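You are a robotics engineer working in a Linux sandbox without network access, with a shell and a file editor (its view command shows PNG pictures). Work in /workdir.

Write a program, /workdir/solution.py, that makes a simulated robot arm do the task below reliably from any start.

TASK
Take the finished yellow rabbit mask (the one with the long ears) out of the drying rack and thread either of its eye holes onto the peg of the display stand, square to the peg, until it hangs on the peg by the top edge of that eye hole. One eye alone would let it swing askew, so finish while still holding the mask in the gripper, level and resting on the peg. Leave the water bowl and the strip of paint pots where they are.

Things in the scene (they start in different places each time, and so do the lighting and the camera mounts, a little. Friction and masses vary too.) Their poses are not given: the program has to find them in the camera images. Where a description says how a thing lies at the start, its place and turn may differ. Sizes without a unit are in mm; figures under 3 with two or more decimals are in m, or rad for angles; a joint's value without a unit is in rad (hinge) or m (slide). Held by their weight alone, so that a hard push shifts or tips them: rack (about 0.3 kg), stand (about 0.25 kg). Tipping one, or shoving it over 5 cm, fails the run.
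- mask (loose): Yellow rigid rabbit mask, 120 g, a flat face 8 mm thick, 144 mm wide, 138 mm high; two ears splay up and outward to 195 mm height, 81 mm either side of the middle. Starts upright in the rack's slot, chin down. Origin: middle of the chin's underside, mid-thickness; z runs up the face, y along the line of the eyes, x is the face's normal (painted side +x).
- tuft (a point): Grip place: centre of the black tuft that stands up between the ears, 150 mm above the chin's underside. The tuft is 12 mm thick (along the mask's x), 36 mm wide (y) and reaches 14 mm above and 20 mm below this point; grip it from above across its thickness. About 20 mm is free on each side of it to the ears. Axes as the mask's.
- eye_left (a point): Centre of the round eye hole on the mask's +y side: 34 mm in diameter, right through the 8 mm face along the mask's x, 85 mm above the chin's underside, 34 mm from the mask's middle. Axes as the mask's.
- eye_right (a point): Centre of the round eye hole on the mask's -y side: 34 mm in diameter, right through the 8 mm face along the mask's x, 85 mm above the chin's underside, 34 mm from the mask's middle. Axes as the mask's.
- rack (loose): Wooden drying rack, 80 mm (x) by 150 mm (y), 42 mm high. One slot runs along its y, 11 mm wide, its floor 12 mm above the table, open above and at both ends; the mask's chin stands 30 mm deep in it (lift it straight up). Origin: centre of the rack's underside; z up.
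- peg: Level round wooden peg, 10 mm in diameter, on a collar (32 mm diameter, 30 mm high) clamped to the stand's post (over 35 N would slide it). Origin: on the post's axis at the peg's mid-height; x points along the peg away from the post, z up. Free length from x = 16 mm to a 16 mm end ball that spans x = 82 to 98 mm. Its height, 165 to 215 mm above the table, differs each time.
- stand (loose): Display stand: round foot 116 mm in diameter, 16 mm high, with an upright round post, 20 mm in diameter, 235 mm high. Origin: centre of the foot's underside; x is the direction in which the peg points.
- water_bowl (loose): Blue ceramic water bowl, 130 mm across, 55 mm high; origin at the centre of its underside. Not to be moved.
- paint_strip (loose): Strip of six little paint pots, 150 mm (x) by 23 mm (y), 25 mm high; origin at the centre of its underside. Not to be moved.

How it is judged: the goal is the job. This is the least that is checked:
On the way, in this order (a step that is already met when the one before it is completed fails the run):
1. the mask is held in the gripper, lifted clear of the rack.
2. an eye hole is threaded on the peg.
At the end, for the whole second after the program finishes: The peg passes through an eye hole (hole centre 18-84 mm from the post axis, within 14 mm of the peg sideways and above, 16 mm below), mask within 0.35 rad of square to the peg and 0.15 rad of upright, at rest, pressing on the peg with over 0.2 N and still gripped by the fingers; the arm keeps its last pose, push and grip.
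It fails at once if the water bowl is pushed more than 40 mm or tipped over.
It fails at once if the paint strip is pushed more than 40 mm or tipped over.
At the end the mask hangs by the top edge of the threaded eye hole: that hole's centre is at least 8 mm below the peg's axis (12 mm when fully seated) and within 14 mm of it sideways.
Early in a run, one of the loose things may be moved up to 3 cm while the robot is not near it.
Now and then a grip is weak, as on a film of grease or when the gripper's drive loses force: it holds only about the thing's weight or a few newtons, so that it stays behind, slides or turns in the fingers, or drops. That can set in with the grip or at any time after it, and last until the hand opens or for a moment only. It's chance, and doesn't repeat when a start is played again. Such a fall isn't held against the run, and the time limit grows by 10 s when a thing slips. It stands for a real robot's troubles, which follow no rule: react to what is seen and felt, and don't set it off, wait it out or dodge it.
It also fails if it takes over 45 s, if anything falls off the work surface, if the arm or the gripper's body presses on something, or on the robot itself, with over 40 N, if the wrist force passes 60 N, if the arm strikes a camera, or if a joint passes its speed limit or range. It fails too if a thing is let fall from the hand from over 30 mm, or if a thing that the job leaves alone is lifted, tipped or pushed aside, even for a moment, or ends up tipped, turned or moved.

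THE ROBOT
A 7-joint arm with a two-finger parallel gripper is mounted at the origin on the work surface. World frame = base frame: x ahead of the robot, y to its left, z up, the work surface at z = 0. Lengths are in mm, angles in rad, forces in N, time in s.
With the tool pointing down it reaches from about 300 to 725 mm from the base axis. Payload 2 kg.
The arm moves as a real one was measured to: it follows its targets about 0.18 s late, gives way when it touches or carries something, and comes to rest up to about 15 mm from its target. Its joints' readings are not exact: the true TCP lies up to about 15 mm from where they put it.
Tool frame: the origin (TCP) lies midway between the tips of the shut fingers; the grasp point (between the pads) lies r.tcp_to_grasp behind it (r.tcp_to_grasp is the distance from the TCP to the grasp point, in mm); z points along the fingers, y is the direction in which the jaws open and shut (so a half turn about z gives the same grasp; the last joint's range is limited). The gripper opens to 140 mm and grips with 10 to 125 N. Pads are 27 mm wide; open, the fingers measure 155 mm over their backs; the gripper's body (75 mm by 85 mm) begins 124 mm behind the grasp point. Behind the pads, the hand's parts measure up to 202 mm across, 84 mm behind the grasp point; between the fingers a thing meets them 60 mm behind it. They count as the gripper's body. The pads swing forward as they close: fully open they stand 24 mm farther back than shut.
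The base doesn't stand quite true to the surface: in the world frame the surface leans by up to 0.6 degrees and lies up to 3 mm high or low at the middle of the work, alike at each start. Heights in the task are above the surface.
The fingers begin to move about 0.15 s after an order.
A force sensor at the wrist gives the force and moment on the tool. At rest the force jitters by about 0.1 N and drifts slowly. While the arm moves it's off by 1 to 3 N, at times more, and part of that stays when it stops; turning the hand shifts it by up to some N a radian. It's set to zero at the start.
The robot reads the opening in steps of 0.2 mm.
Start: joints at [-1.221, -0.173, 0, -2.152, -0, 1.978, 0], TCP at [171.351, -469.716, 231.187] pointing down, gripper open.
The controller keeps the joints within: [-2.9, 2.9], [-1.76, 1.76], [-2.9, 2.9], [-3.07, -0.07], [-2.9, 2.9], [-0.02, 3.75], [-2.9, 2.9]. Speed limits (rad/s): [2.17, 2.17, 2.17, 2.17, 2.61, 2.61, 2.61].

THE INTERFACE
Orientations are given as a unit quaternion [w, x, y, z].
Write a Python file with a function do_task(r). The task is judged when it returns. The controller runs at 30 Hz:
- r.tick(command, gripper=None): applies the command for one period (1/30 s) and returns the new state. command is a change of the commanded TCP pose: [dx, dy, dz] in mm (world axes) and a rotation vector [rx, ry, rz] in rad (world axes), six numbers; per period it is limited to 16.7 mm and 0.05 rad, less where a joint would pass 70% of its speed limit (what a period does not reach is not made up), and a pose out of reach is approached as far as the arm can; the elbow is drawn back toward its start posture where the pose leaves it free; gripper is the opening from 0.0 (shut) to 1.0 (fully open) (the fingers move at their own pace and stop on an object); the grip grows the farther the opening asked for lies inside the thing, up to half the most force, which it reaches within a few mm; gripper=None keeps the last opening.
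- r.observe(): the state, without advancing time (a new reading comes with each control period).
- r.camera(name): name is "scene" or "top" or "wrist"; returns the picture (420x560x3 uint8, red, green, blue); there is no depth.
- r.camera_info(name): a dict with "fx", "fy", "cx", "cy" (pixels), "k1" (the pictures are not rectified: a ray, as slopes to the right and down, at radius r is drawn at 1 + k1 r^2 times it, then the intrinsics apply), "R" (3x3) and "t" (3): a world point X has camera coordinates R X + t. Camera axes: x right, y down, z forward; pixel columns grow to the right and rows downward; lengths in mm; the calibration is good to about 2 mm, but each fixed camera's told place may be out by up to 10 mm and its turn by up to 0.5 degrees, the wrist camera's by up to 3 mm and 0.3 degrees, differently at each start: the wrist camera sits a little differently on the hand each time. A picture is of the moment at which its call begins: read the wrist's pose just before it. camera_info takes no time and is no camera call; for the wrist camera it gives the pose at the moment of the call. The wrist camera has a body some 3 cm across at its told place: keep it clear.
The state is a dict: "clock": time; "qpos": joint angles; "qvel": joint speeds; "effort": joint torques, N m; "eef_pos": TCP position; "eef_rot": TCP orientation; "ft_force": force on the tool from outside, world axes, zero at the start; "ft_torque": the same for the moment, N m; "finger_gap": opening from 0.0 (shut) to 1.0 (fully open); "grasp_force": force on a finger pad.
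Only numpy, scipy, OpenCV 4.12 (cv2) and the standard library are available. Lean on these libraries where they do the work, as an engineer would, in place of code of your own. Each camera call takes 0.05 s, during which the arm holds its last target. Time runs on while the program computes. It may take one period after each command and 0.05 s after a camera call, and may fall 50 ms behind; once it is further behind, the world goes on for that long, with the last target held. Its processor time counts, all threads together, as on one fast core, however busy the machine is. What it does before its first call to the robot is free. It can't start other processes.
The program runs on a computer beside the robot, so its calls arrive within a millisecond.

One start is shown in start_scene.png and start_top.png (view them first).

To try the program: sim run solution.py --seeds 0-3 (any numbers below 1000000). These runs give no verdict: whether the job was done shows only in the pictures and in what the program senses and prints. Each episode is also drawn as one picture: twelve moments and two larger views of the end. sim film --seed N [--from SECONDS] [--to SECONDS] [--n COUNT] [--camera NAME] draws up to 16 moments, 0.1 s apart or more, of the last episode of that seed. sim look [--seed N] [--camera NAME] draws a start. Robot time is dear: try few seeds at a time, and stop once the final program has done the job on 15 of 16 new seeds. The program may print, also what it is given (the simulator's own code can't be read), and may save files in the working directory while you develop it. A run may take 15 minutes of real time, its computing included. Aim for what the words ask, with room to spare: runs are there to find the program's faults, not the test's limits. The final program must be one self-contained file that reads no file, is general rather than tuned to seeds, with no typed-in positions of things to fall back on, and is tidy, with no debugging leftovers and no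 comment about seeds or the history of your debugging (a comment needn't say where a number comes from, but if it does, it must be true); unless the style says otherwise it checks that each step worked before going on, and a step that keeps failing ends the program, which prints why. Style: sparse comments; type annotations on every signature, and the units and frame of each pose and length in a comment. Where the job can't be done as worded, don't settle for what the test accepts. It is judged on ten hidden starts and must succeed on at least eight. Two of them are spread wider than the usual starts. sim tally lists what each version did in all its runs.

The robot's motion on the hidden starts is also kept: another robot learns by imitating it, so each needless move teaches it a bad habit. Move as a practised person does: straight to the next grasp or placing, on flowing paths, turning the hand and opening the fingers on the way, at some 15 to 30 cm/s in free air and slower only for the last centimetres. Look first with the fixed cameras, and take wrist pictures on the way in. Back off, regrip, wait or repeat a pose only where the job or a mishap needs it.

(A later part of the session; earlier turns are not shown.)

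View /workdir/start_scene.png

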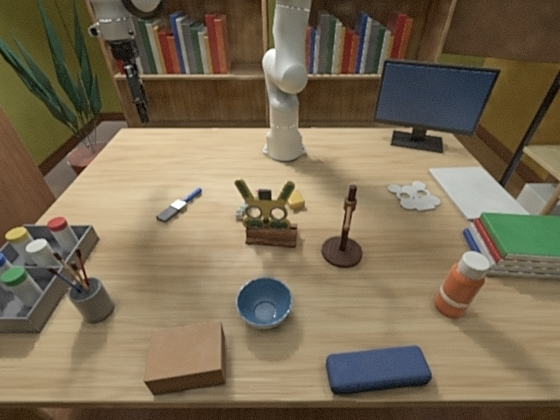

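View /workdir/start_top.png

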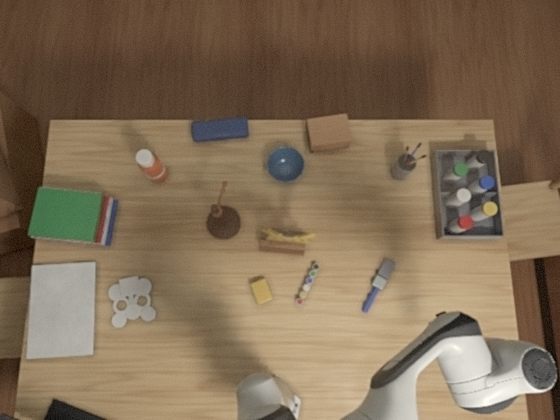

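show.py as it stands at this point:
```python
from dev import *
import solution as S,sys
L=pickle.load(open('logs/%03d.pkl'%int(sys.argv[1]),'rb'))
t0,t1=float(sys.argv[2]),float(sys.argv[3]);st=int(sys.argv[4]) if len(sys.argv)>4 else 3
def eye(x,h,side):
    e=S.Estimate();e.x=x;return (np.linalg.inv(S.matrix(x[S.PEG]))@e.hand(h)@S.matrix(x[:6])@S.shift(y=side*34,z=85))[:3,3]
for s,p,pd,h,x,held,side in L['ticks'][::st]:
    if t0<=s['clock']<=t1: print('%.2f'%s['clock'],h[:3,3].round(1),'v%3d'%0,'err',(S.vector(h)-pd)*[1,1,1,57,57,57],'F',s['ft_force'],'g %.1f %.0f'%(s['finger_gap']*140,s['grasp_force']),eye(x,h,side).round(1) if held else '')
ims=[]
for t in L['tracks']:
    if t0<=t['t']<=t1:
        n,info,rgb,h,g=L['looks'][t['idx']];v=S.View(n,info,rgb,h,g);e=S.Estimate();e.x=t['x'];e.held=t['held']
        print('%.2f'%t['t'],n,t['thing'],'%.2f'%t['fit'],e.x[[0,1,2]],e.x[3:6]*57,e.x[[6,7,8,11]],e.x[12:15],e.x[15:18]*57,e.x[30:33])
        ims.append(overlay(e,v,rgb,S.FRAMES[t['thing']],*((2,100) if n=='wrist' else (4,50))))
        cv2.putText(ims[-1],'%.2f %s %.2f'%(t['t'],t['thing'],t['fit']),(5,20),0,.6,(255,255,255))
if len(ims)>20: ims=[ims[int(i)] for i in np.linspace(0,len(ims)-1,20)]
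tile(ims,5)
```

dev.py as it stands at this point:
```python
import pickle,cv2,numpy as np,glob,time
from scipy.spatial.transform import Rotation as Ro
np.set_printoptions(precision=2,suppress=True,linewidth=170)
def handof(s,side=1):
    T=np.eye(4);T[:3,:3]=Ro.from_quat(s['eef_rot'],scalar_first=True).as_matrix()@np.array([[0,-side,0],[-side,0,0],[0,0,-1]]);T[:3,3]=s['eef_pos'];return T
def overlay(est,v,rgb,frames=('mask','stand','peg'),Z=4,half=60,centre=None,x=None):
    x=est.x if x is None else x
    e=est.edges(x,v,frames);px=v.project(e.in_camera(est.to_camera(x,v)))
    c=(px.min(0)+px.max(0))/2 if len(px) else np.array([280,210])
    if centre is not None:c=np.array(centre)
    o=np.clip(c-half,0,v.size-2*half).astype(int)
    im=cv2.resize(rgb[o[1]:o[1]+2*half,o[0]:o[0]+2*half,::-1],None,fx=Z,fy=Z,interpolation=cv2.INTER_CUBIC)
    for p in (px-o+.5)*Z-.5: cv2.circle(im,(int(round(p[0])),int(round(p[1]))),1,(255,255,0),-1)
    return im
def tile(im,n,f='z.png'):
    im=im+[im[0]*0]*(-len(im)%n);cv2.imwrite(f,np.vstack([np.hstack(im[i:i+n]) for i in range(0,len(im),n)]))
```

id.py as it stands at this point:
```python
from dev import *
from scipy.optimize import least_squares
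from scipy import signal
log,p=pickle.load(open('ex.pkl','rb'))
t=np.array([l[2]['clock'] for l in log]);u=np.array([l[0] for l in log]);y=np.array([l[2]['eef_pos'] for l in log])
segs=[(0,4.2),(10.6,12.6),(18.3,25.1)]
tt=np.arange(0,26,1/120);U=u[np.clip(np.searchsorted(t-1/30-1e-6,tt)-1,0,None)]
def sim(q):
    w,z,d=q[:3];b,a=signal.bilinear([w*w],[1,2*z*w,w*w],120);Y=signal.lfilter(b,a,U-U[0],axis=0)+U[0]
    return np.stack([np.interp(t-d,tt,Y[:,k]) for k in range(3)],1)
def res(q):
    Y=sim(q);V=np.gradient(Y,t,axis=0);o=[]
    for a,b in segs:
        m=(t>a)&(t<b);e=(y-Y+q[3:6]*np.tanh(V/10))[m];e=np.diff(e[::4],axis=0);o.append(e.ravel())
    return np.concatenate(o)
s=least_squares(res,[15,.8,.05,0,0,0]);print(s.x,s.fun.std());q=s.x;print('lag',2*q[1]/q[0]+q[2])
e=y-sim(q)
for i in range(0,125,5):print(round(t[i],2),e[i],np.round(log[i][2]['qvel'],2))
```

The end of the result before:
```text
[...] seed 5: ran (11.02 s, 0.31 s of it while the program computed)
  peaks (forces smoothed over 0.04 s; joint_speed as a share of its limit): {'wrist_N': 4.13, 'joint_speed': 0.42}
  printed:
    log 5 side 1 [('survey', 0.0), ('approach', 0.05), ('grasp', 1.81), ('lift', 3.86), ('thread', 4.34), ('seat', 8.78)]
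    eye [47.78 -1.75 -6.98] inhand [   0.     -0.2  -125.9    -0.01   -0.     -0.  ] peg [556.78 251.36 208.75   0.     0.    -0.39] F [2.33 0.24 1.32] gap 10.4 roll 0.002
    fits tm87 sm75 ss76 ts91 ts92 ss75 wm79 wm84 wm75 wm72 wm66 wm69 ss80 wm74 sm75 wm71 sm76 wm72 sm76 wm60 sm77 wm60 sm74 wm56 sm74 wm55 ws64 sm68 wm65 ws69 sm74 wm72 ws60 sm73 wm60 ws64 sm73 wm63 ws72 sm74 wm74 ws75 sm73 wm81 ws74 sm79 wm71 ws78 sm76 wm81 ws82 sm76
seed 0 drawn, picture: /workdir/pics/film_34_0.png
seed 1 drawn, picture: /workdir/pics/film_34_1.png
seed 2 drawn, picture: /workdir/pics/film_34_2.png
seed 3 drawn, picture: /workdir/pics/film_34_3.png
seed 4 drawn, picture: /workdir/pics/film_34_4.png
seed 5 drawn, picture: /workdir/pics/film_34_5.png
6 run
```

```bash
cd /workdir; python3 show.py 5 2 13 3
```

View /workdir/z.png

```text
2.09 [ 453.3 -293.2  284.5] v  0 err [-5.55 -0.25  1.98  0.87 -0.79  1.1 ] F [ 2.76 -0.06  1.29] g 48.0 0 
2.19 [ 470.6 -282.1  280.7] v  0 err [-2.38  2.51  4.41  1.05 -0.49  0.13] F [2.68 0.24 0.89] g 48.0 0 
2.34 [ 487.9 -272.3  267. ] v  0 err [-0.05  4.57  4.37  0.78  0.3  -0.33] F [2.63 0.74 0.84] g 48.0 0 
2.44 [ 495.9 -272.1  255.4] v  0 err [-0.16  1.93  4.97  0.63  0.41 -0.4 ] F [ 2.36 -0.64  0.04] g 48.0 0 
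2.59 [ 507.5 -273.2  238.3] v  0 err [-0.4  -2.42  7.18  0.61  0.37 -0.32] F [ 2.1  -0.58  0.86] g 48.0 0 
2.69 [ 516.  -272.7  225.9] v  0 err [ 2.86 -3.26  7.12  0.53  0.18 -0.39] F [ 2.85 -0.6   0.79] g 48.0 0 
2.84 [ 523.4 -268.8  203.9] v  0 err [ 6.15 -0.44  3.87  0.45  0.27 -0.24] F [ 3.36 -0.27  0.05] g 48.0 0 
2.94 [ 523.5 -267.5  190.3] v  0 err [ 5.82  0.45  4.12  0.38  0.33 -0.23] F [ 3.54 -0.27 -0.39] g 48.0 0 
3.09 [ 520.1 -268.2  172.4] v  0 err [ 2.67 -0.87  5.04  0.2   0.28 -0.3 ] F [ 2.48 -0.29  0.28] g 48.0 0 
3.19 [ 517.9 -268.8  161.8] v  0 err [ 0.76 -1.7   2.81  0.08  0.11 -0.3 ] F [ 2.55 -1.14  0.23] g 48.0 0 
3.34 [ 516.  -267.6  149.3] v  0 err [-1.13 -0.66  0.36  0.01  0.06 -0.18] F [ 1.98 -0.26 -0.57] g 48.0 0 
3.44 [ 516.3 -266.6  144.7] v  0 err [-1.06  0.28  1.03 -0.    0.03 -0.11] F [ 2.13 -0.34 -0.36] g 48.0 0 
3.59 [ 517.3 -266.3  141.2] v  0 err [-0.21  0.54  1.72 -0.03 -0.04 -0.07] F [ 2.15  0.03 -0.49] g 48.0 0 
3.69 [ 517.5 -266.6  140.2] v  0 err [ 0.02  0.11  1.01 -0.06 -0.07 -0.09] F [ 2.73 -0.23 -0.1 ] g 45.6 0 
3.79 [ 517.3 -267.2  139.6] v  0 err [-0.14 -0.54  0.41 -0.12 -0.06 -0.14] F [ 2.7  -0.64 -0.39] g 21.4 0 
3.89 [ 518.3 -268.2  139.8] v  0 err [ 0.87 -1.49  0.62 -0.18 -0.27 -0.17] F [ 2.51 -0.03 -1.28] g 10.4 62 [ 116.6 -458.3 -114.5]
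4.04 [ 518.3 -268.2  139.6] v  0 err [ 0.87 -1.42  0.17 -0.26 -0.26 -0.13] F [ 2.22 -0.3   4.56] g 10.4 63 [ 116.5 -458.3 -114.5]
4.19 [ 518.4 -268.2  139.8] v  0 err [ 0.84 -1.36 -3.92 -0.32 -0.25 -0.1 ] F [ 2.63 -0.01  2.34] g 10.4 63 [ 110.4 -455.3 -114.7]
4.34 [ 517.3 -268.6  143.4] v  0 err [ -0.52  -1.35 -12.69  -0.43  -0.12  -0.11] F [ 2.89  0.16 -1.58] g 10.4 62 [ 109.5 -456.2 -111. ]
4.44 [ 516.4 -269.9  152.7] v  0 err [ -2.04  -1.92 -18.18  -0.59   0.01  -0.19] F [ 2.68  0.66 -3.24] g 10.4 62 [ 109.2 -457.9 -101.8]
4.59 [ 517.6 -272.7  179. ] v  0 err [ -3.61  -5.95 -12.46  -0.94  -0.14  -0.35] F [ 2.43 -1.76 -2.33] g 10.4 62 [ 111.3 -460.1  -75.9]
4.74 [ 524.3 -263.8  205.2] v  0 err [-4.05 -9.9   2.67 -0.74 -0.46 -0.01] F [ 2.04 -0.91  0.8 ] g 10.4 62 [ 114.3 -449.2  -49.6]
4.89 [ 536.8 -236.8  214.7] v  0 err [ -6.7  -15.15   3.8   -0.23  -0.46   0.54] F [ 1.9   0.63 -1.82] g 10.4 62 [ 115.6 -419.6  -39.9]
5.04 [ 551.2 -198.3  215.3] v  0 err [-6.67 -7.63 -0.61 -0.04 -0.17  0.57] F [ 3.14  0.72 -2.56] g 10.4 62 [ 114.6 -378.4  -39.2]
5.14 [ 562.9 -168.4  217.3] v  0 err [-7.67 -5.48 -3.19  0.15 -0.08  0.43] F [ 2.95 -0.15 -1.68] g 10.4 62 [ 114.6 -346.2  -37.1]
5.29 [ 581.4 -126.8  224.4] v  0 err [-6.75 -2.01 -2.28  0.59 -0.08  0.12] F [ 1.96  0.31 -2.39] g 10.4 62 [ 115.5 -300.7  -29.4]
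5.44 [599.4 -89.6 233.3] v  0 err [-3.74  2.9   1.37  1.    0.05 -0.11] F [ 2.64  0.74 -2.03] g 10.4 62 [ 118.6 -259.3  -20.4]
5.59 [616.  -57.4 239.2] v  0 err [-5.42 -4.11  0.84  0.69  0.08 -0.17] F [ 3.72  0.93 -1.46] g 10.4 62 [ 121.1 -224.   -15.1]
5.69 [625.4 -39.2 240.8] v  0 err [ -7.97 -11.19  -1.67   0.43   0.15  -0.26] F [ 1.79 -1.73 -2.13] g 10.4 62 [ 123.1 -203.8  -13.7]
5.84 [642.8  -4.8 245.5] v  0 err [ -6.68 -10.57  -2.52   0.14   0.21  -0.16] F [ 2.25 -0.59 -0.87] g 10.4 62 [ 126.6 -165.7   -9.2]
5.99 [659.6  31.7 250.9] v  0 err [-5.15 -6.29 -1.84  0.07  0.16  0.02] F [ 2.17 -0.17 -1.26] g 10.4 62 [ 127.6 -126.1   -4.5]
6.14 [673.3  62.6 255.1] v  0 err [-0.15  3.57  0.84  0.06  0.18  0.16] F [ 2.93  1.97 -1.19] g 10.4 62 [170.8 -87.4   7.3]
6.24 [679.6  76.6 255.2] v  0 err [0.28 1.83 0.46 0.12 0.26 0.12] F [ 2.29  0.99 -1.7 ] g 10.4 62 [170.6 -72.    7.4]
6.39 [686.2  90.3 253.4] v  0 err [ 1.8  -5.88 -1.06  0.16  0.44  0.02] F [ 2.58  0.11 -1.71] g 10.4 62 [171.  -56.8   4.7]
6.54 [685.9 107.4 251.5] v  0 err [ 6.   -3.91 -1.42  0.01  0.68 -0.08] F [ 2.16 -0.89 -2.36] g 10.4 62 [164.2 -41.4   2.7]
6.64 [683.2 122.2 251.6] v  0 err [11.49 -1.1   0.51 -0.09  0.86  0.4 ] F [ 3.48  0.49 -1.  ] g 10.4 62 [158.3 -32.2   4.3]
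6.79 [675.9 138.8 250.8] v  0 err [14.91  1.73  1.74 -0.28  0.52  0.67] F [ 2.19  0.43 -2.39] g 10.4 62 [145.4 -20.4   3.4]
6.89 [669.4 144.7 250.8] v  0 err [10.53  0.12  2.2  -0.5   0.15  0.37] F [ 2.37  0.55 -1.94] g 10.4 62 [137.7 -17.8   3.2]
7.04 [660.6 149.9 250.5] v  0 err [ 2.36 -4.62  2.39 -0.82 -0.33 -0.09] F [ 2.03  0.17 -1.53] g 10.4 62 [128.9 -18.1   2.8]
7.14 [657.4 153.1 249.8] v  0 err [-0.74 -7.73  2.14 -0.9  -0.43 -0.22] F [ 1.68 -0.4  -1.76] g 10.4 62 [124.9 -16.5   2.2]
7.29 [656.5 160.1 247.6] v  0 err [-1.66 -7.41  0.31 -0.65 -0.27 -0.31] F [ 2.36 -0.46 -1.81] g 10.4 62 [120.6 -10.5   0.4]
7.44 [656.6 166.9 246.5] v  0 err [-1.59 -2.65 -0.55 -0.34 -0.18 -0.29] F [ 2.    0.1  -1.43] g 10.4 62 [117.1  -4.   -1. ]
7.54 [656.6 168.9 246.4] v  0 err [-1.65 -1.16 -0.51 -0.28 -0.14 -0.35] F [ 2.    0.52 -1.49] g 10.4 62 [116.3  -2.   -1. ]
7.69 [657.1 168.6 246. ] v  0 err [-1.3  -1.55 -0.86 -0.25 -0.12 -0.67] F [ 1.97 -0.12 -1.84] g 10.4 62 [116.9  -2.5  -1.4]
7.84 [657.5 168.9 245.8] v  0 err [ 0.63 -1.82 -1.22 -0.13 -0.05 -1.01] F [ 2.21 -0.61 -1.78] g 10.4 62 [117.3  -2.   -1.5]
7.94 [656.9 170.9 245.8] v  0 err [ 3.78 -1.31 -1.33 -0.05  0.01 -1.04] F [ 3.09 -0.43 -1.67] g 10.4 62 [115.6   0.   -1.5]
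8.09 [651.4 176.7 246.1] v  0 err [ 7.21  0.59 -0.99  0.04  0.08 -0.69] F [ 2.94 -0.08 -1.48] g 10.4 62 [107.9   3.   -1.3]
8.24 [640.8 182.5 247.4] v  0 err [ 4.88  2.81  0.27  0.02  0.08 -0.19] F [ 2.38  0.47 -2.22] g 10.4 62 [95.6  4.2  0.2]
8.34 [632.6 184.9 248.6] v  0 err [ 3.96  2.09  1.48 -0.06  0.04  0.05] F [ 2.22  0.58 -1.36] g 10.4 62 [86.6  3.5  1.5]
8.49 [621.8 186.2 249.1] v  0 err [ 2.79 -0.68  2.36 -0.11 -0.03  0.14] F [ 2.21  0.26 -1.71] g 10.4 62 [75.9 -0.2  1.7]
8.59 [615.7 187.3 247.7] v  0 err [ 2.55 -2.13  2.26 -0.11 -0.04  0.21] F [ 2.57  0.33 -1.01] g 10.4 62 [69.8 -1.5  0.3]
8.74 [606.2 191.2 243.1] v  0 err [ 0.95 -1.63  0.17 -0.1   0.06  0.52] F [ 2.57 -0.11 -1.82] g 10.4 62 [58.  -1.3 -4.9]
8.84 [602.8 193.3 242.2] v  0 err [ 1.63 -1.29  0.77 -0.02 -0.15  0.72] F [ 2.58  0.13 -0.73] g 10.4 62 [54.  -0.5 -5.7]
8.99 [598.8 194.7 242. ] v  0 err [-0.15 -1.02  1.43  0.05 -0.22  0.76] F [ 2.05 -0.19 -0.18] g 10.4 62 [49.7 -1.4 -5.7]
9.14 [597.5 194.5 241.8] v  0 err [-1.37 -1.14  1.29  0.14 -0.19  0.63] F [2.49 0.15 0.42] g 10.4 62 [47.9 -1.5 -6.6]
9.24 [597.5 194.5 241.8] v  0 err [-1.4  -1.16  1.21  0.2  -0.18  0.55] F [2.28 0.32 1.33] g 10.4 63 [47.9 -1.5 -6.7]
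9.39 [597.5 194.5 241.7] v  0 err [-1.44 -1.15  1.2   0.23 -0.19  0.49] F [2.34 0.08 1.39] g 10.4 63 [47.9 -1.7 -6.7]
9.54 [597.4 194.5 241.8] v  0 err [-1.47 -1.14  1.21  0.23 -0.21  0.46] F [2.21 0.01 1.32] g 10.4 63 [47.8 -1.6 -6.9]
9.64 [597.4 194.5 241.8] v  0 err [-1.48 -1.13  1.22  0.23 -0.21  0.43] F [2.33 0.12 1.39] g 10.4 63 [47.8 -1.6 -6.9]
2.19 wrist mask 0.85 [ 517.56 -267.21   12.01] [ -0.01  -0.35 -26.01] [589.2  231.77 211.69  -0.36] [-0.84  1.59  1.82] [ 0.49  0.2  -0.05] [ 0.1  -0.03  0.11]
2.44 wrist mask 0.75 [ 517.72 -267.05   12.02] [ -0.02  -0.41 -26.04] [589.23 231.75 211.68  -0.36] [-1.15  0.97  1.11] [0.59 0.19 0.  ] [ 0.04 -0.03  0.09]
2.69 wrist mask 0.72 [ 517.46 -266.86   12.02] [ -0.02  -0.35 -25.98] [589.19 231.8  211.69  -0.36] [-0.19  0.47  0.83] [0.62 0.24 0.01] [0.04 0.02 0.08]
2.94 wrist mask 0.67 [ 517.64 -266.9    12.02] [ -0.    -0.4  -25.98] [589.22 231.77 211.68  -0.36] [-0.66  0.45  0.7 ] [ 0.62  0.23 -0.01] [0.04 0.01 0.07]
3.19 wrist mask 0.70 [ 517.66 -266.88   12.02] [  0.02  -0.41 -25.97] [589.22 231.78 211.68  -0.36] [-0.67  0.15  0.02] [ 0.63  0.27 -0.06] [0.03 0.02 0.07]
3.48 scene stand 0.80 [ 517.72 -266.77   12.  ] [  0.03  -0.41 -25.97] [589.26 232.91 211.44  -0.37] [-0.64  0.23  0.  ] [ 0.63  0.27 -0.06] [0.03 0.02 0.07]
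3.89 wrist mask 0.74 [   0.      1.32 -127.02] [ 0.1  -0.05  0.01] [589.25 232.92 211.44  -0.37] [-0.68  0.22 -0.63] [ 0.64  0.24 -0.06] [0.07 0.03 0.07]
4.08 scene mask 0.75 [  -0.01    1.44 -127.04] [ 0.09 -0.04 -0.  ] [590.32 231.03 211.58  -0.37] [-3.49  3.16 -0.67] [ 0.65  0.32 -0.15] [0.06 0.16 0.1 ]
4.26 wrist mask 0.71 [  -0.      1.38 -126.63] [ 0.11 -0.04  0.01] [590.27 231.   211.58  -0.37] [-3.42  3.18 -0.95] [ 0.65  0.31 -0.15] [0.14 0.17 0.1 ]
4.44 scene mask 0.76 [  -0.01    1.39 -126.64] [ 0.11 -0.04  0.01] [590.21 230.92 211.59  -0.37] [-3.51  3.38 -1.02] [ 0.67  0.35 -0.19] [0.13 0.17 0.1 ]
4.59 wrist mask 0.72 [   0.      1.32 -126.46] [ 0.06 -0.03  0.02] [590.18 230.89 211.59  -0.37] [-3.46  3.39 -1.24] [ 0.67  0.34 -0.2 ] [0.24 0.17 0.1 ]
4.78 scene mask 0.76 [   0.      1.35 -126.46] [ 0.08 -0.03  0.02] [590.19 230.75 211.58  -0.37] [-3.58  2.83 -1.34] [ 0.74  0.39 -0.27] [0.22 0.16 0.1 ]
4.96 wrist mask 0.60 [   0.01    1.12 -126.46] [ 0.06 -0.02  0.03] [590.18 230.72 211.58  -0.36] [-3.59  2.86 -1.45] [ 0.75  0.39 -0.27] [0.3  0.16 0.1 ]
5.14 scene mask 0.78 [   0.      1.12 -126.48] [ 0.05 -0.02  0.02] [590.18 230.86 211.54  -0.36] [-4.94  3.19 -1.18] [ 0.75  0.45 -0.33] [0.29 0.18 0.1 ]
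5.33 wrist mask 0.60 [   0.01    0.9  -126.56] [-0.01 -0.03  0.04] [590.17 230.83 211.54  -0.36] [-4.98  3.2  -1.22] [ 0.77  0.45 -0.34] [0.35 0.18 0.1 ]
5.51 scene mask 0.75 [   0.01    0.87 -126.59] [-0.02 -0.02  0.04] [590.17 231.08 211.52  -0.37] [-6.21  3.41 -1.54] [ 0.76  0.55 -0.35] [0.34 0.19 0.1 ]
5.69 wrist mask 0.57 [   0.01    0.68 -126.65] [-0.06 -0.03  0.04] [590.17 231.07 211.51  -0.37] [-6.24  3.43 -1.57] [ 0.77  0.55 -0.35] [0.38 0.19 0.09]
5.84 scene mask 0.74 [   0.01    0.63 -126.67] [-0.09 -0.03  0.04] [590.19 231.38 211.5   -0.37] [-7.56  3.71 -2.12] [ 0.74  0.67 -0.33] [0.36 0.2  0.1 ]
6.03 wrist mask 0.56 [   0.01    0.44 -126.6 ] [-0.19 -0.03  0.04] [590.18 231.38 211.49  -0.37] [-7.56  3.74 -2.2 ] [ 0.77  0.66 -0.33] [0.39 0.2  0.1 ]
6.11 wrist stand 0.64 [   0.      0.32 -126.97] [-0.2  -0.05  0.02] [562.77 250.18 211.06  -0.43] [-3.31  4.1   5.3 ] [ 1.02  1.59 -0.44] [0.25 0.12 0.14]
6.28 scene mask 0.69 [   0.      0.29 -127.09] [-0.21 -0.05  0.02] [562.57 249.94 211.07  -0.43] [-3.59  3.75  4.45] [ 1.02  1.6  -0.43] [0.24 0.12 0.14]
6.46 wrist mask 0.65 [   0.      0.17 -127.07] [-0.27 -0.05  0.02] [562.54 249.97 211.06  -0.43] [-3.56  3.75  4.43] [ 1.02  1.6  -0.43] [0.28 0.12 0.13]
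6.54 wrist stand 0.69 [   0.      0.12 -127.11] [-0.28 -0.06  0.01] [560.55 251.57 209.79  -0.42] [-2.95  3.69  4.69] [ 1.15  1.97 -0.45] [0.23 0.12 0.15]
6.71 scene mask 0.74 [   0.      0.03 -127.17] [-0.31 -0.06  0.  ] [559.9  251.74 209.79  -0.42] [-4.33  3.75  4.73] [ 1.15  1.98 -0.45] [0.22 0.1  0.15]
6.89 wrist mask 0.73 [   0.     -0.01 -127.12] [-0.33 -0.07 -0.  ] [559.88 251.75 209.78  -0.42] [-4.26  3.75  4.72] [ 1.15  1.97 -0.45] [0.27 0.1  0.13]
6.97 wrist stand 0.60 [   0.     -0.09 -127.08] [-0.36 -0.08 -0.01] [558.41 252.63 208.31  -0.41] [-4.78  3.88  3.31] [ 1.32  2.33 -0.54] [0.25 0.12 0.13]
7.14 scene mask 0.73 [   0.     -0.2  -127.06] [-0.39 -0.08 -0.02] [557.75 252.74 208.31  -0.41] [-5.84  4.    3.64] [ 1.31  2.33 -0.5 ] [0.24 0.11 0.14]
7.33 wrist mask 0.60 [   0.     -0.21 -127.09] [-0.43 -0.09 -0.03] [557.73 252.74 208.31  -0.41] [-5.8   4.01  3.66] [ 1.31  2.32 -0.49] [0.27 0.11 0.13]
7.41 wrist stand 0.65 [   0.     -0.19 -127.05] [-0.41 -0.09 -0.02] [557.61 252.33 208.05  -0.4 ] [-6.49  4.57  2.99] [ 1.2   2.38 -0.54] [0.28 0.1  0.15]
7.58 scene mask 0.74 [   0.     -0.25 -127.06] [-0.42 -0.09 -0.03] [557.23 252.32 208.06  -0.4 ] [-7.03  4.35  2.94] [ 1.2   2.37 -0.49] [0.27 0.1  0.17]
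7.76 wrist mask 0.63 [   0.     -0.25 -126.99] [-0.41 -0.1  -0.03] [557.26 252.35 208.06  -0.4 ] [-6.97  4.35  2.94] [ 1.2   2.37 -0.49] [0.3  0.11 0.16]
7.84 wrist stand 0.72 [   0.     -0.25 -127.01] [-0.4  -0.1  -0.03] [557.2  251.99 208.01  -0.4 ] [-7.08  4.76  2.82] [ 1.12  2.37 -0.53] [0.31 0.09 0.16]
8.01 scene mask 0.74 [   0.     -0.32 -127.04] [-0.41 -0.1  -0.03] [556.96 252.04 208.02  -0.4 ] [-7.4   4.62  2.69] [ 1.12  2.36 -0.5 ] [0.31 0.08 0.17]
8.16 wrist mask 0.74 [   0.     -0.25 -126.84] [-0.38 -0.11 -0.03] [557.01 252.07 208.02  -0.4 ] [-7.32  4.6   2.64] [ 1.12  2.36 -0.51] [0.33 0.08 0.17]
8.24 wrist stand 0.76 [   0.     -0.22 -126.88] [-0.36 -0.11 -0.03] [557.07 251.84 208.16  -0.4 ] [-7.42  4.99  2.93] [ 1.03  2.35 -0.52] [0.33 0.08 0.17]
8.41 scene mask 0.74 [   0.     -0.3  -126.91] [-0.38 -0.11 -0.03] [556.91 251.98 208.16  -0.39] [-7.96  4.54  2.81] [ 1.03  2.35 -0.51] [0.32 0.09 0.17]
8.59 wrist mask 0.82 [   0.     -0.21 -126.49] [-0.36 -0.12 -0.03] [556.98 252.01 208.17  -0.39] [-7.85  4.53  2.68] [ 1.02  2.34 -0.52] [0.34 0.09 0.17]
8.68 wrist stand 0.74 [   0.     -0.18 -126.48] [-0.36 -0.12 -0.03] [557.04 251.76 208.34  -0.39] [-8.86  5.14  1.98] [ 0.93  2.29 -0.52] [0.33 0.1  0.18]
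8.84 scene mask 0.80 [   0.     -0.25 -126.47] [-0.37 -0.12 -0.04] [556.9  251.81 208.34  -0.39] [-9.29  4.75  2.11] [ 0.93  2.29 -0.48] [0.33 0.1  0.19]
8.99 wrist mask 0.72 [   0.     -0.14 -126.16] [-0.38 -0.12 -0.04] [556.93 251.83 208.34  -0.39] [-9.25  4.74  2.  ] [ 0.93  2.29 -0.49] [0.33 0.1  0.19]
9.07 wrist stand 0.79 [   0.     -0.13 -126.13] [-0.37 -0.12 -0.05] [556.98 251.56 208.57  -0.39] [-9.89  5.15  1.2 ] [ 0.86  2.23 -0.54] [0.32 0.11 0.19]
9.24 scene mask 0.77 [   0.     -0.19 -126.13] [-0.37 -0.12 -0.06] [556.8  251.53 208.56  -0.39] [-10.08   5.03   1.16] [ 0.86  2.23 -0.47] [0.31 0.1  0.2 ]
9.39 wrist mask 0.82 [   0.     -0.15 -125.9 ] [-0.36 -0.12 -0.06] [556.82 251.53 208.56  -0.39] [-10.07   5.04   1.1 ] [ 0.87  2.23 -0.47] [0.31 0.1  0.2 ]
9.47 wrist stand 0.82 [   0.     -0.14 -125.87] [-0.36 -0.12 -0.06] [556.9  251.36 208.75  -0.39] [-10.1    5.1    0.86] [ 0.82  2.18 -0.53] [0.31 0.09 0.2 ]
9.64 scene mask 0.76 [   0.    -0.2 -125.9] [-0.36 -0.12 -0.07] [556.78 251.36 208.75  -0.39] [-10.21   5.07   0.81] [ 0.82  2.18 -0.49] [0.31 0.09 0.19]
```

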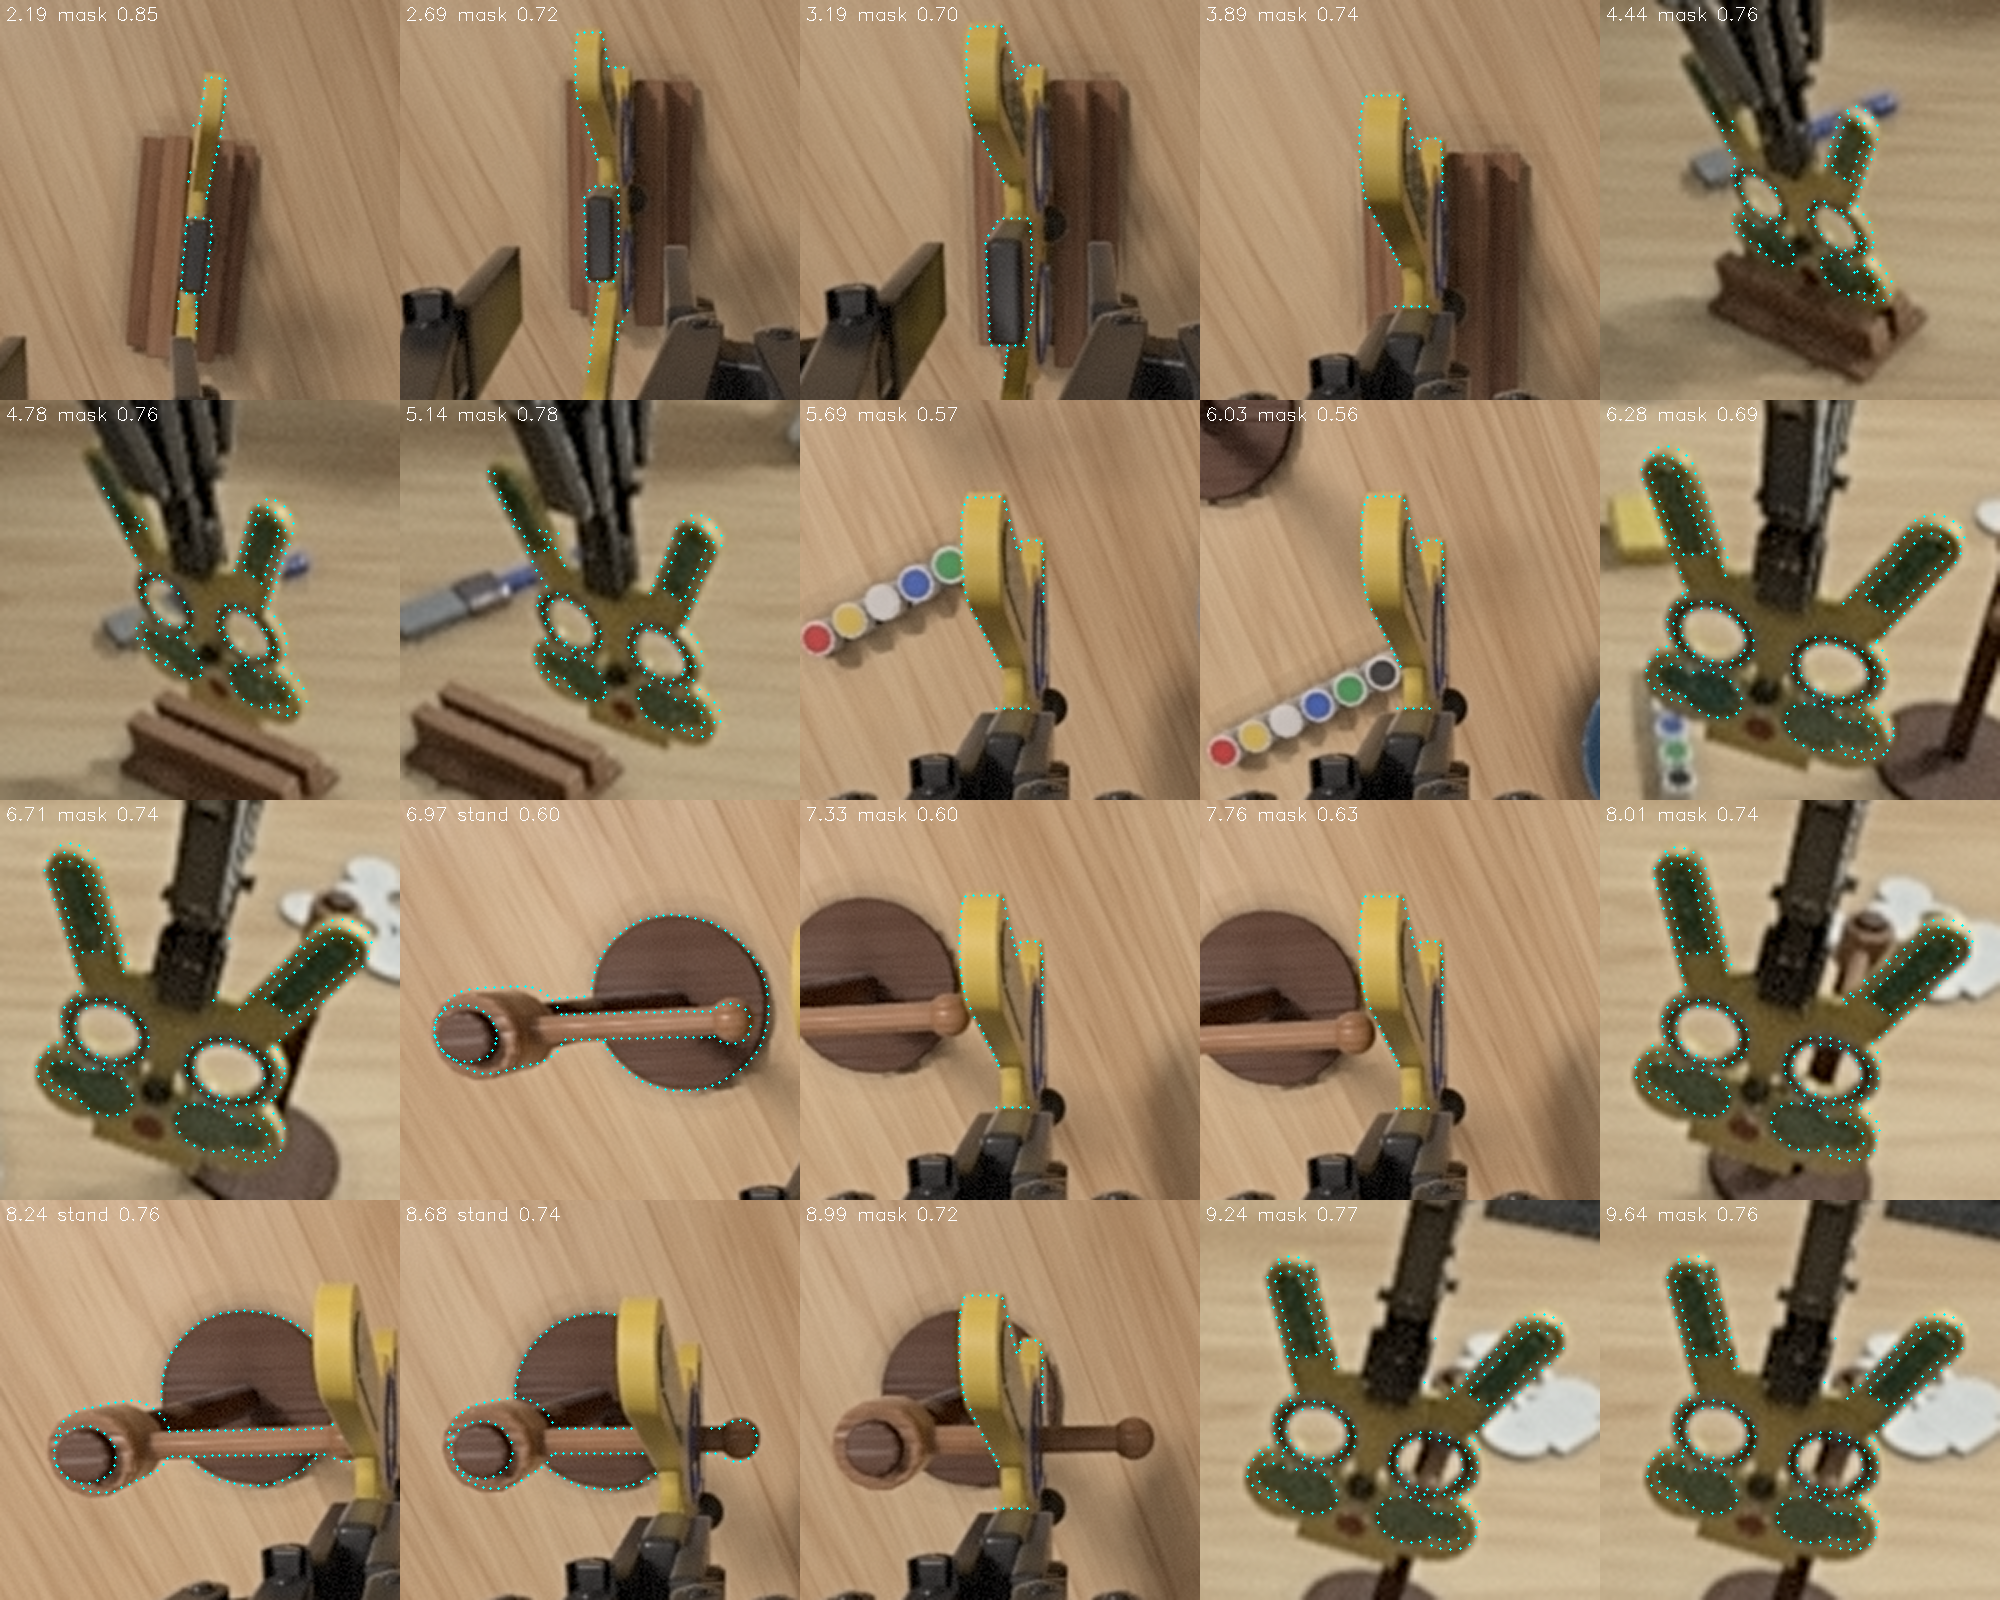

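```bash
cd /workdir; cat > id.py <<'E'
from dev import *
from scipy.optimize import least_squares
from scipy import signal
log,p=pickle.load(open('ex.pkl','rb'))
def jac(q):
    a=[0,0,0,82.5,-82.5,0,88];d=[333,0,316,0,384,0,0];al=[0,-1,1,1,-1,1,1];T=np.eye(4);Z=[];O=[]
    for i in range(7):
        c,s=np.cos(q[i]),np.sin(q[i]);ca,sa=np.cos(al[i]*np.pi/2),np.sin(al[i]*np.pi/2)
        T=T@np.array([[c,-s,0,a[i]],[s*ca,c*ca,-sa,-d[i]*sa],[s*sa,c*sa,ca,d[i]*ca],[0,0,0,1]]);Z.append(T[:3,2]);O.append(T[:3,3])
    P=T[:3,3]+351*T[:3,2];Z=np.array(Z);return np.vstack([np.cross(Z,P-np.array(O)).T,Z.T*300])
t=np.array([l[2]['clock'] for l in log]);q=np.array([l[2]['qpos'] for l in log]);qv=np.array([l[2]['qvel'] for l in log]);qa=np.gradient(qv,t,axis=0)
J=np.array([jac(x) for x in q]);D=2
e=np.array([np.r_[log[i][2]['eef_pos']-log[max(i-D,0)][0],300*(Ro.from_quat(log[i][2]['eef_rot'],scalar_first=True)*Ro.from_quat(log[max(i-D,0)][1],scalar_first=True).inv()).as_rotvec()] for i in range(len(log))])
segs=[(0,4.2),(10.6,25.1)]
def res(x,w=None):
    z=np.zeros_like(q)
    for i in range(1,len(q)): z[i]=np.clip(z[i-1]+(q[i]-q[i-1])/abs(x[21]),-1,1)
    m=-np.einsum('nij,nj->ni',J,z*x[:7]+qv*x[7:14]+qa*x[14:21]);o=[]
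    for a,b in segs:
        k=(t>a)&(t<b);r=(e-m)[k];o.append((r-r.mean(0)).ravel())
    return np.concatenate(o)
s=least_squares(res,np.r_[np.full(7,.003),np.full(7,.1),np.zeros(7),.002],x_scale=np.r_[np.full(7,.003),np.full(7,.1),np.full(7,.01),.002])
np.set_printoptions(precision=4);print(s.x[:21].reshape(3,7),s.x[21],s.fun.reshape(-1,6).std(0))
E
python3 id.py; python3 show.py 3 6.5 13 3 | grep err
```

```text
[[0.0031 0.0011 0.0001 0.0025 0.016  0.0084 0.0193]
 [0.0667 0.1655 0.1255 0.1676 0.1132 0.1504 0.1185]
 [0.007  0.0094 0.0074 0.0062 0.0084 0.001  0.0049]] 3.027175068911236e-05 [2.9813 1.8852 2.053  1.6914 2.4224 1.1992]
6.52 [541.5 258.2 207.5] v  0 err [-2.28 15.64  6.51 -0.4  -0.46 -1.08] F [ -5.23 -14.12  -2.09] g 10.2 62 [114.6 373.3   2.3]
6.67 [554.7 219.8 204. ] v  0 err [ 2.37 10.62  2.28 -0.45  0.14 -0.75] F [ -3.2  -13.6   -1.75] g 10.2 62 [119.3 333.4  -2.8]
6.77 [563.  188.8 200.8] v  0 err [ 2.96  9.52 -1.43 -0.43  0.62 -0.79] F [ -3.99 -13.47  -2.26] g 10.2 62 [121.6 301.5  -6. ]
6.92 [571.4 143.1 199.2] v  0 err [ 0.81  4.95 -3.87 -0.28  1.05 -0.67] F [ -4.92 -14.    -1.61] g 10.2 62 [121.5 256.4  -8.2]
7.07 [578.1 102.  203.5] v  0 err [-1.66 -1.37 -0.55 -0.13  0.81 -0.21] F [ -4.22 -15.07  -1.24] g 10.2 62 [121.  214.9  -4.3]
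7.22 [585.   65.9 208. ] v  0 err [-6.06  4.74  2.6   0.    0.32 -0.16] F [ -4.18 -14.48  -1.22] g 10.2 62 [121.8 178.9  -0.9]
7.32 [588.1  46.3 208.4] v  0 err [-9.9  11.32  2.05  0.05  0.17 -0.14] F [ -3.9  -12.22  -1.48] g 10.2 62 [121.6 159.   -0.5]
7.47 [592.8  10.2 208.2] v  0 err [-13.11   7.25   0.7    0.05   0.01   0.04] F [ -4.83 -13.47  -1.82] g 10.2 62 [120.  122.7  -0.9]
7.62 [600.8 -20.7 207.9] v  0 err [-10.25   3.39  -0.24   0.08  -0.21  -0.08] F [ -4.57 -13.93  -2.16] g 10.2 62 [122.5  91.3  -2.3]
7.77 [612.9 -43.7 207.9] v  0 err [-1.27  0.41 -0.61 -0.06 -0.62  0.12] F [ -3.63 -14.43  -1.55] g 10.2 62 [132.8  67.   -0.5]
7.87 [617.6 -55.6 207.3] v  0 err [ 1.24  4.26 -1.74 -0.09 -0.52  0.16] F [ -3.31 -13.84  -1.49] g 10.2 62 [135.2  54.3  -1.1]
8.02 [619.6 -72.2 207.4] v  0 err [ 1.41  7.12 -2.29 -0.03 -0.07  0.15] F [ -3.74 -14.41  -1.88] g 10.2 62 [134.2  37.5  -1.7]
8.17 [619.1 -89.2 209.1] v  0 err [ 2.27  1.01 -0.53 -0.01  0.05  0.1 ] F [ -4.38 -14.6   -1.38] g 10.2 62 [131.2  20.7  -1. ]
8.27 [618.  -98.2 209.4] v  0 err [3.26 0.09 0.01 0.08 0.22 0.02] F [ -3.77 -14.31  -2.  ] g 10.2 62 [128.4  12.1  -0.7]
8.42 [ 616.7 -105.7  209.4] v  0 err [5.27 1.37 0.15 0.27 0.5  0.01] F [ -4.24 -14.23  -1.65] g 10.2 62 [125.8   4.7  -0.5]
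8.57 [ 615.5 -109.4  209.8] v  0 err [5.56 1.08 0.3  0.4  0.61 0.05] F [ -3.52 -13.98  -1.89] g 10.2 62 [124.    1.4  -0.3]
8.67 [ 614.1 -110.5  210.2] v  0 err [4.7  1.04 0.62 0.45 0.57 0.02] F [ -3.92 -14.41  -1.96] g 10.2 62 [122.9   0.3  -0.3]
8.82 [ 611.8 -110.6  210.5] v  0 err [ 3.11  1.02  0.89  0.42  0.26 -0.02] F [ -4.07 -13.67  -2.25] g 10.2 62 [120.8   0.6   0.1]
8.97 [ 607.6 -110.5  210.1] v  0 err [ 2.75  1.85  0.37  0.46  0.06 -0.06] F [ -4.12 -14.48  -1.48] g 10.2 62 [116.9   1.7  -0.4]
9.07 [ 603.3 -110.9  209.8] v  0 err [ 4.26  2.5  -0.08  0.55  0.01 -0.1 ] F [ -3.89 -14.29  -1.81] g 10.2 62 [112.7   1.9  -0.7]
9.22 [ 594.2 -112.4  209.7] v  0 err [ 5.66  2.89 -0.21  0.71 -0.05 -0.19] F [ -4.2  -14.57  -2.13] g 10.2 62 [103.4   2.3  -0.6]
9.37 [ 582.9 -114.8  210.3] v  0 err [ 3.23  2.07  0.32  0.72 -0.11 -0.21] F [ -3.71 -14.    -2.13] g 10.2 62 [91.9  2.  -0.2]
9.47 [ 574.8 -116.7  210.8] v  0 err [ 2.94  1.62  0.95  0.59 -0.09 -0.18] F [ -3.64 -14.54  -1.55] g 10.2 62 [83.5  1.3  0.9]
9.62 [ 563.8 -118.8  210.2] v  0 err [ 2.57  1.42  1.6   0.35 -0.07 -0.1 ] F [ -3.44 -14.15  -1.39] g 10.2 62 [72.3  1.1  0.5]
9.72 [ 557.2 -119.9  208.4] v  0 err [ 2.44  1.5   1.59  0.26 -0.06 -0.06] F [ -4.05 -13.99  -1.78] g 10.2 62 [65.7  1.1 -1.2]
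9.87 [ 547.1 -122.   204.1] v  0 err [ 0.16  0.76 -0.15  0.19  0.03 -0.04] F [ -4.42 -14.1   -2.14] g 10.2 62 [54.5  0.8 -5.8]
9.97 [ 542.8 -122.7  202.3] v  0 err [-0.98  0.58 -0.72  0.17  0.02 -0.03] F [ -4.9  -14.3   -2.23] g 10.2 62 [50.2  0.9 -7.5]
10.12 [ 540.4 -122.6  201.2] v  0 err [-1.92  0.92 -0.69  0.11 -0.11  0.02] F [ -3.68 -13.93  -1.65] g 10.2 62 [47.8  1.4 -8.4]
10.27 [ 540.4 -122.   200.5] v  0 err [-2.24  1.42  0.47  0.04 -0.17  0.13] F [ -3.81 -13.79  -1.91] g 10.2 62 [47.9  1.8 -9.1]
10.37 [ 540.4 -121.9  200.5] v  0 err [-2.37  1.5   1.92  0.03 -0.2   0.16] F [ -3.93 -14.    -1.5 ] g 10.2 62 [48.   1.9 -9.1]
10.52 [ 540.4 -122.4  200.4] v  0 err [-2.51  0.98  2.82  0.02 -0.22  0.14] F [ -3.76 -13.84  -1.72] g 10.2 62 [47.9  1.5 -9.2]
10.67 [ 540.3 -122.7  200.4] v  0 err [-2.63  0.6   2.85 -0.01 -0.23  0.16] F [ -3.57 -13.94  -1.41] g 10.2 62 [47.7  1.1 -9.2]
10.77 [ 540.3 -122.6  200. ] v  0 err [-2.69  0.72  2.47 -0.   -0.21  0.17] F [ -4.04 -13.86  -1.15] g 10.2 62 [47.7  1.2 -9.6]
10.92 [ 540.6 -122.5  198.3] v  0 err [-2.49  0.83  0.76  0.02 -0.13  0.19] F [ -3.72 -13.84  -1.01] g 10.2 62 [ 47.9   1.3 -11.3]
11.07 [ 541.  -122.5  198.1] v  0 err [-2.04  0.8   0.55 -0.05 -0.15  0.25] F [ -4.24 -13.59   0.52] g 10.2 63 [ 48.4   1.1 -11.5]
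11.17 [ 541.2 -122.7  198.1] v  0 err [-1.81  0.67  0.56 -0.08 -0.18  0.25] F [ -4.58 -13.67   0.37] g 10.2 62 [ 48.6   0.9 -11.4]
11.32 [ 541.2 -122.7  198.1] v  0 err [-1.81  0.67  0.57 -0.08 -0.18  0.26] F [ -4.57 -13.81   0.07] g 10.2 62 [ 48.6   0.9 -11.4]
11.47 [ 541.2 -122.7  198.1] v  0 err [-1.8   0.67  0.57 -0.09 -0.18  0.26] F [ -4.61 -13.62   0.13] g 10.2 62 [ 48.6   1.  -11.5]
11.57 [ 541.2 -122.7  198.1] v  0 err [-1.81  0.67  0.57 -0.09 -0.18  0.26] F [ -4.38 -13.58   0.27] g 10.2 62 [ 48.6   1.  -11.5]
```

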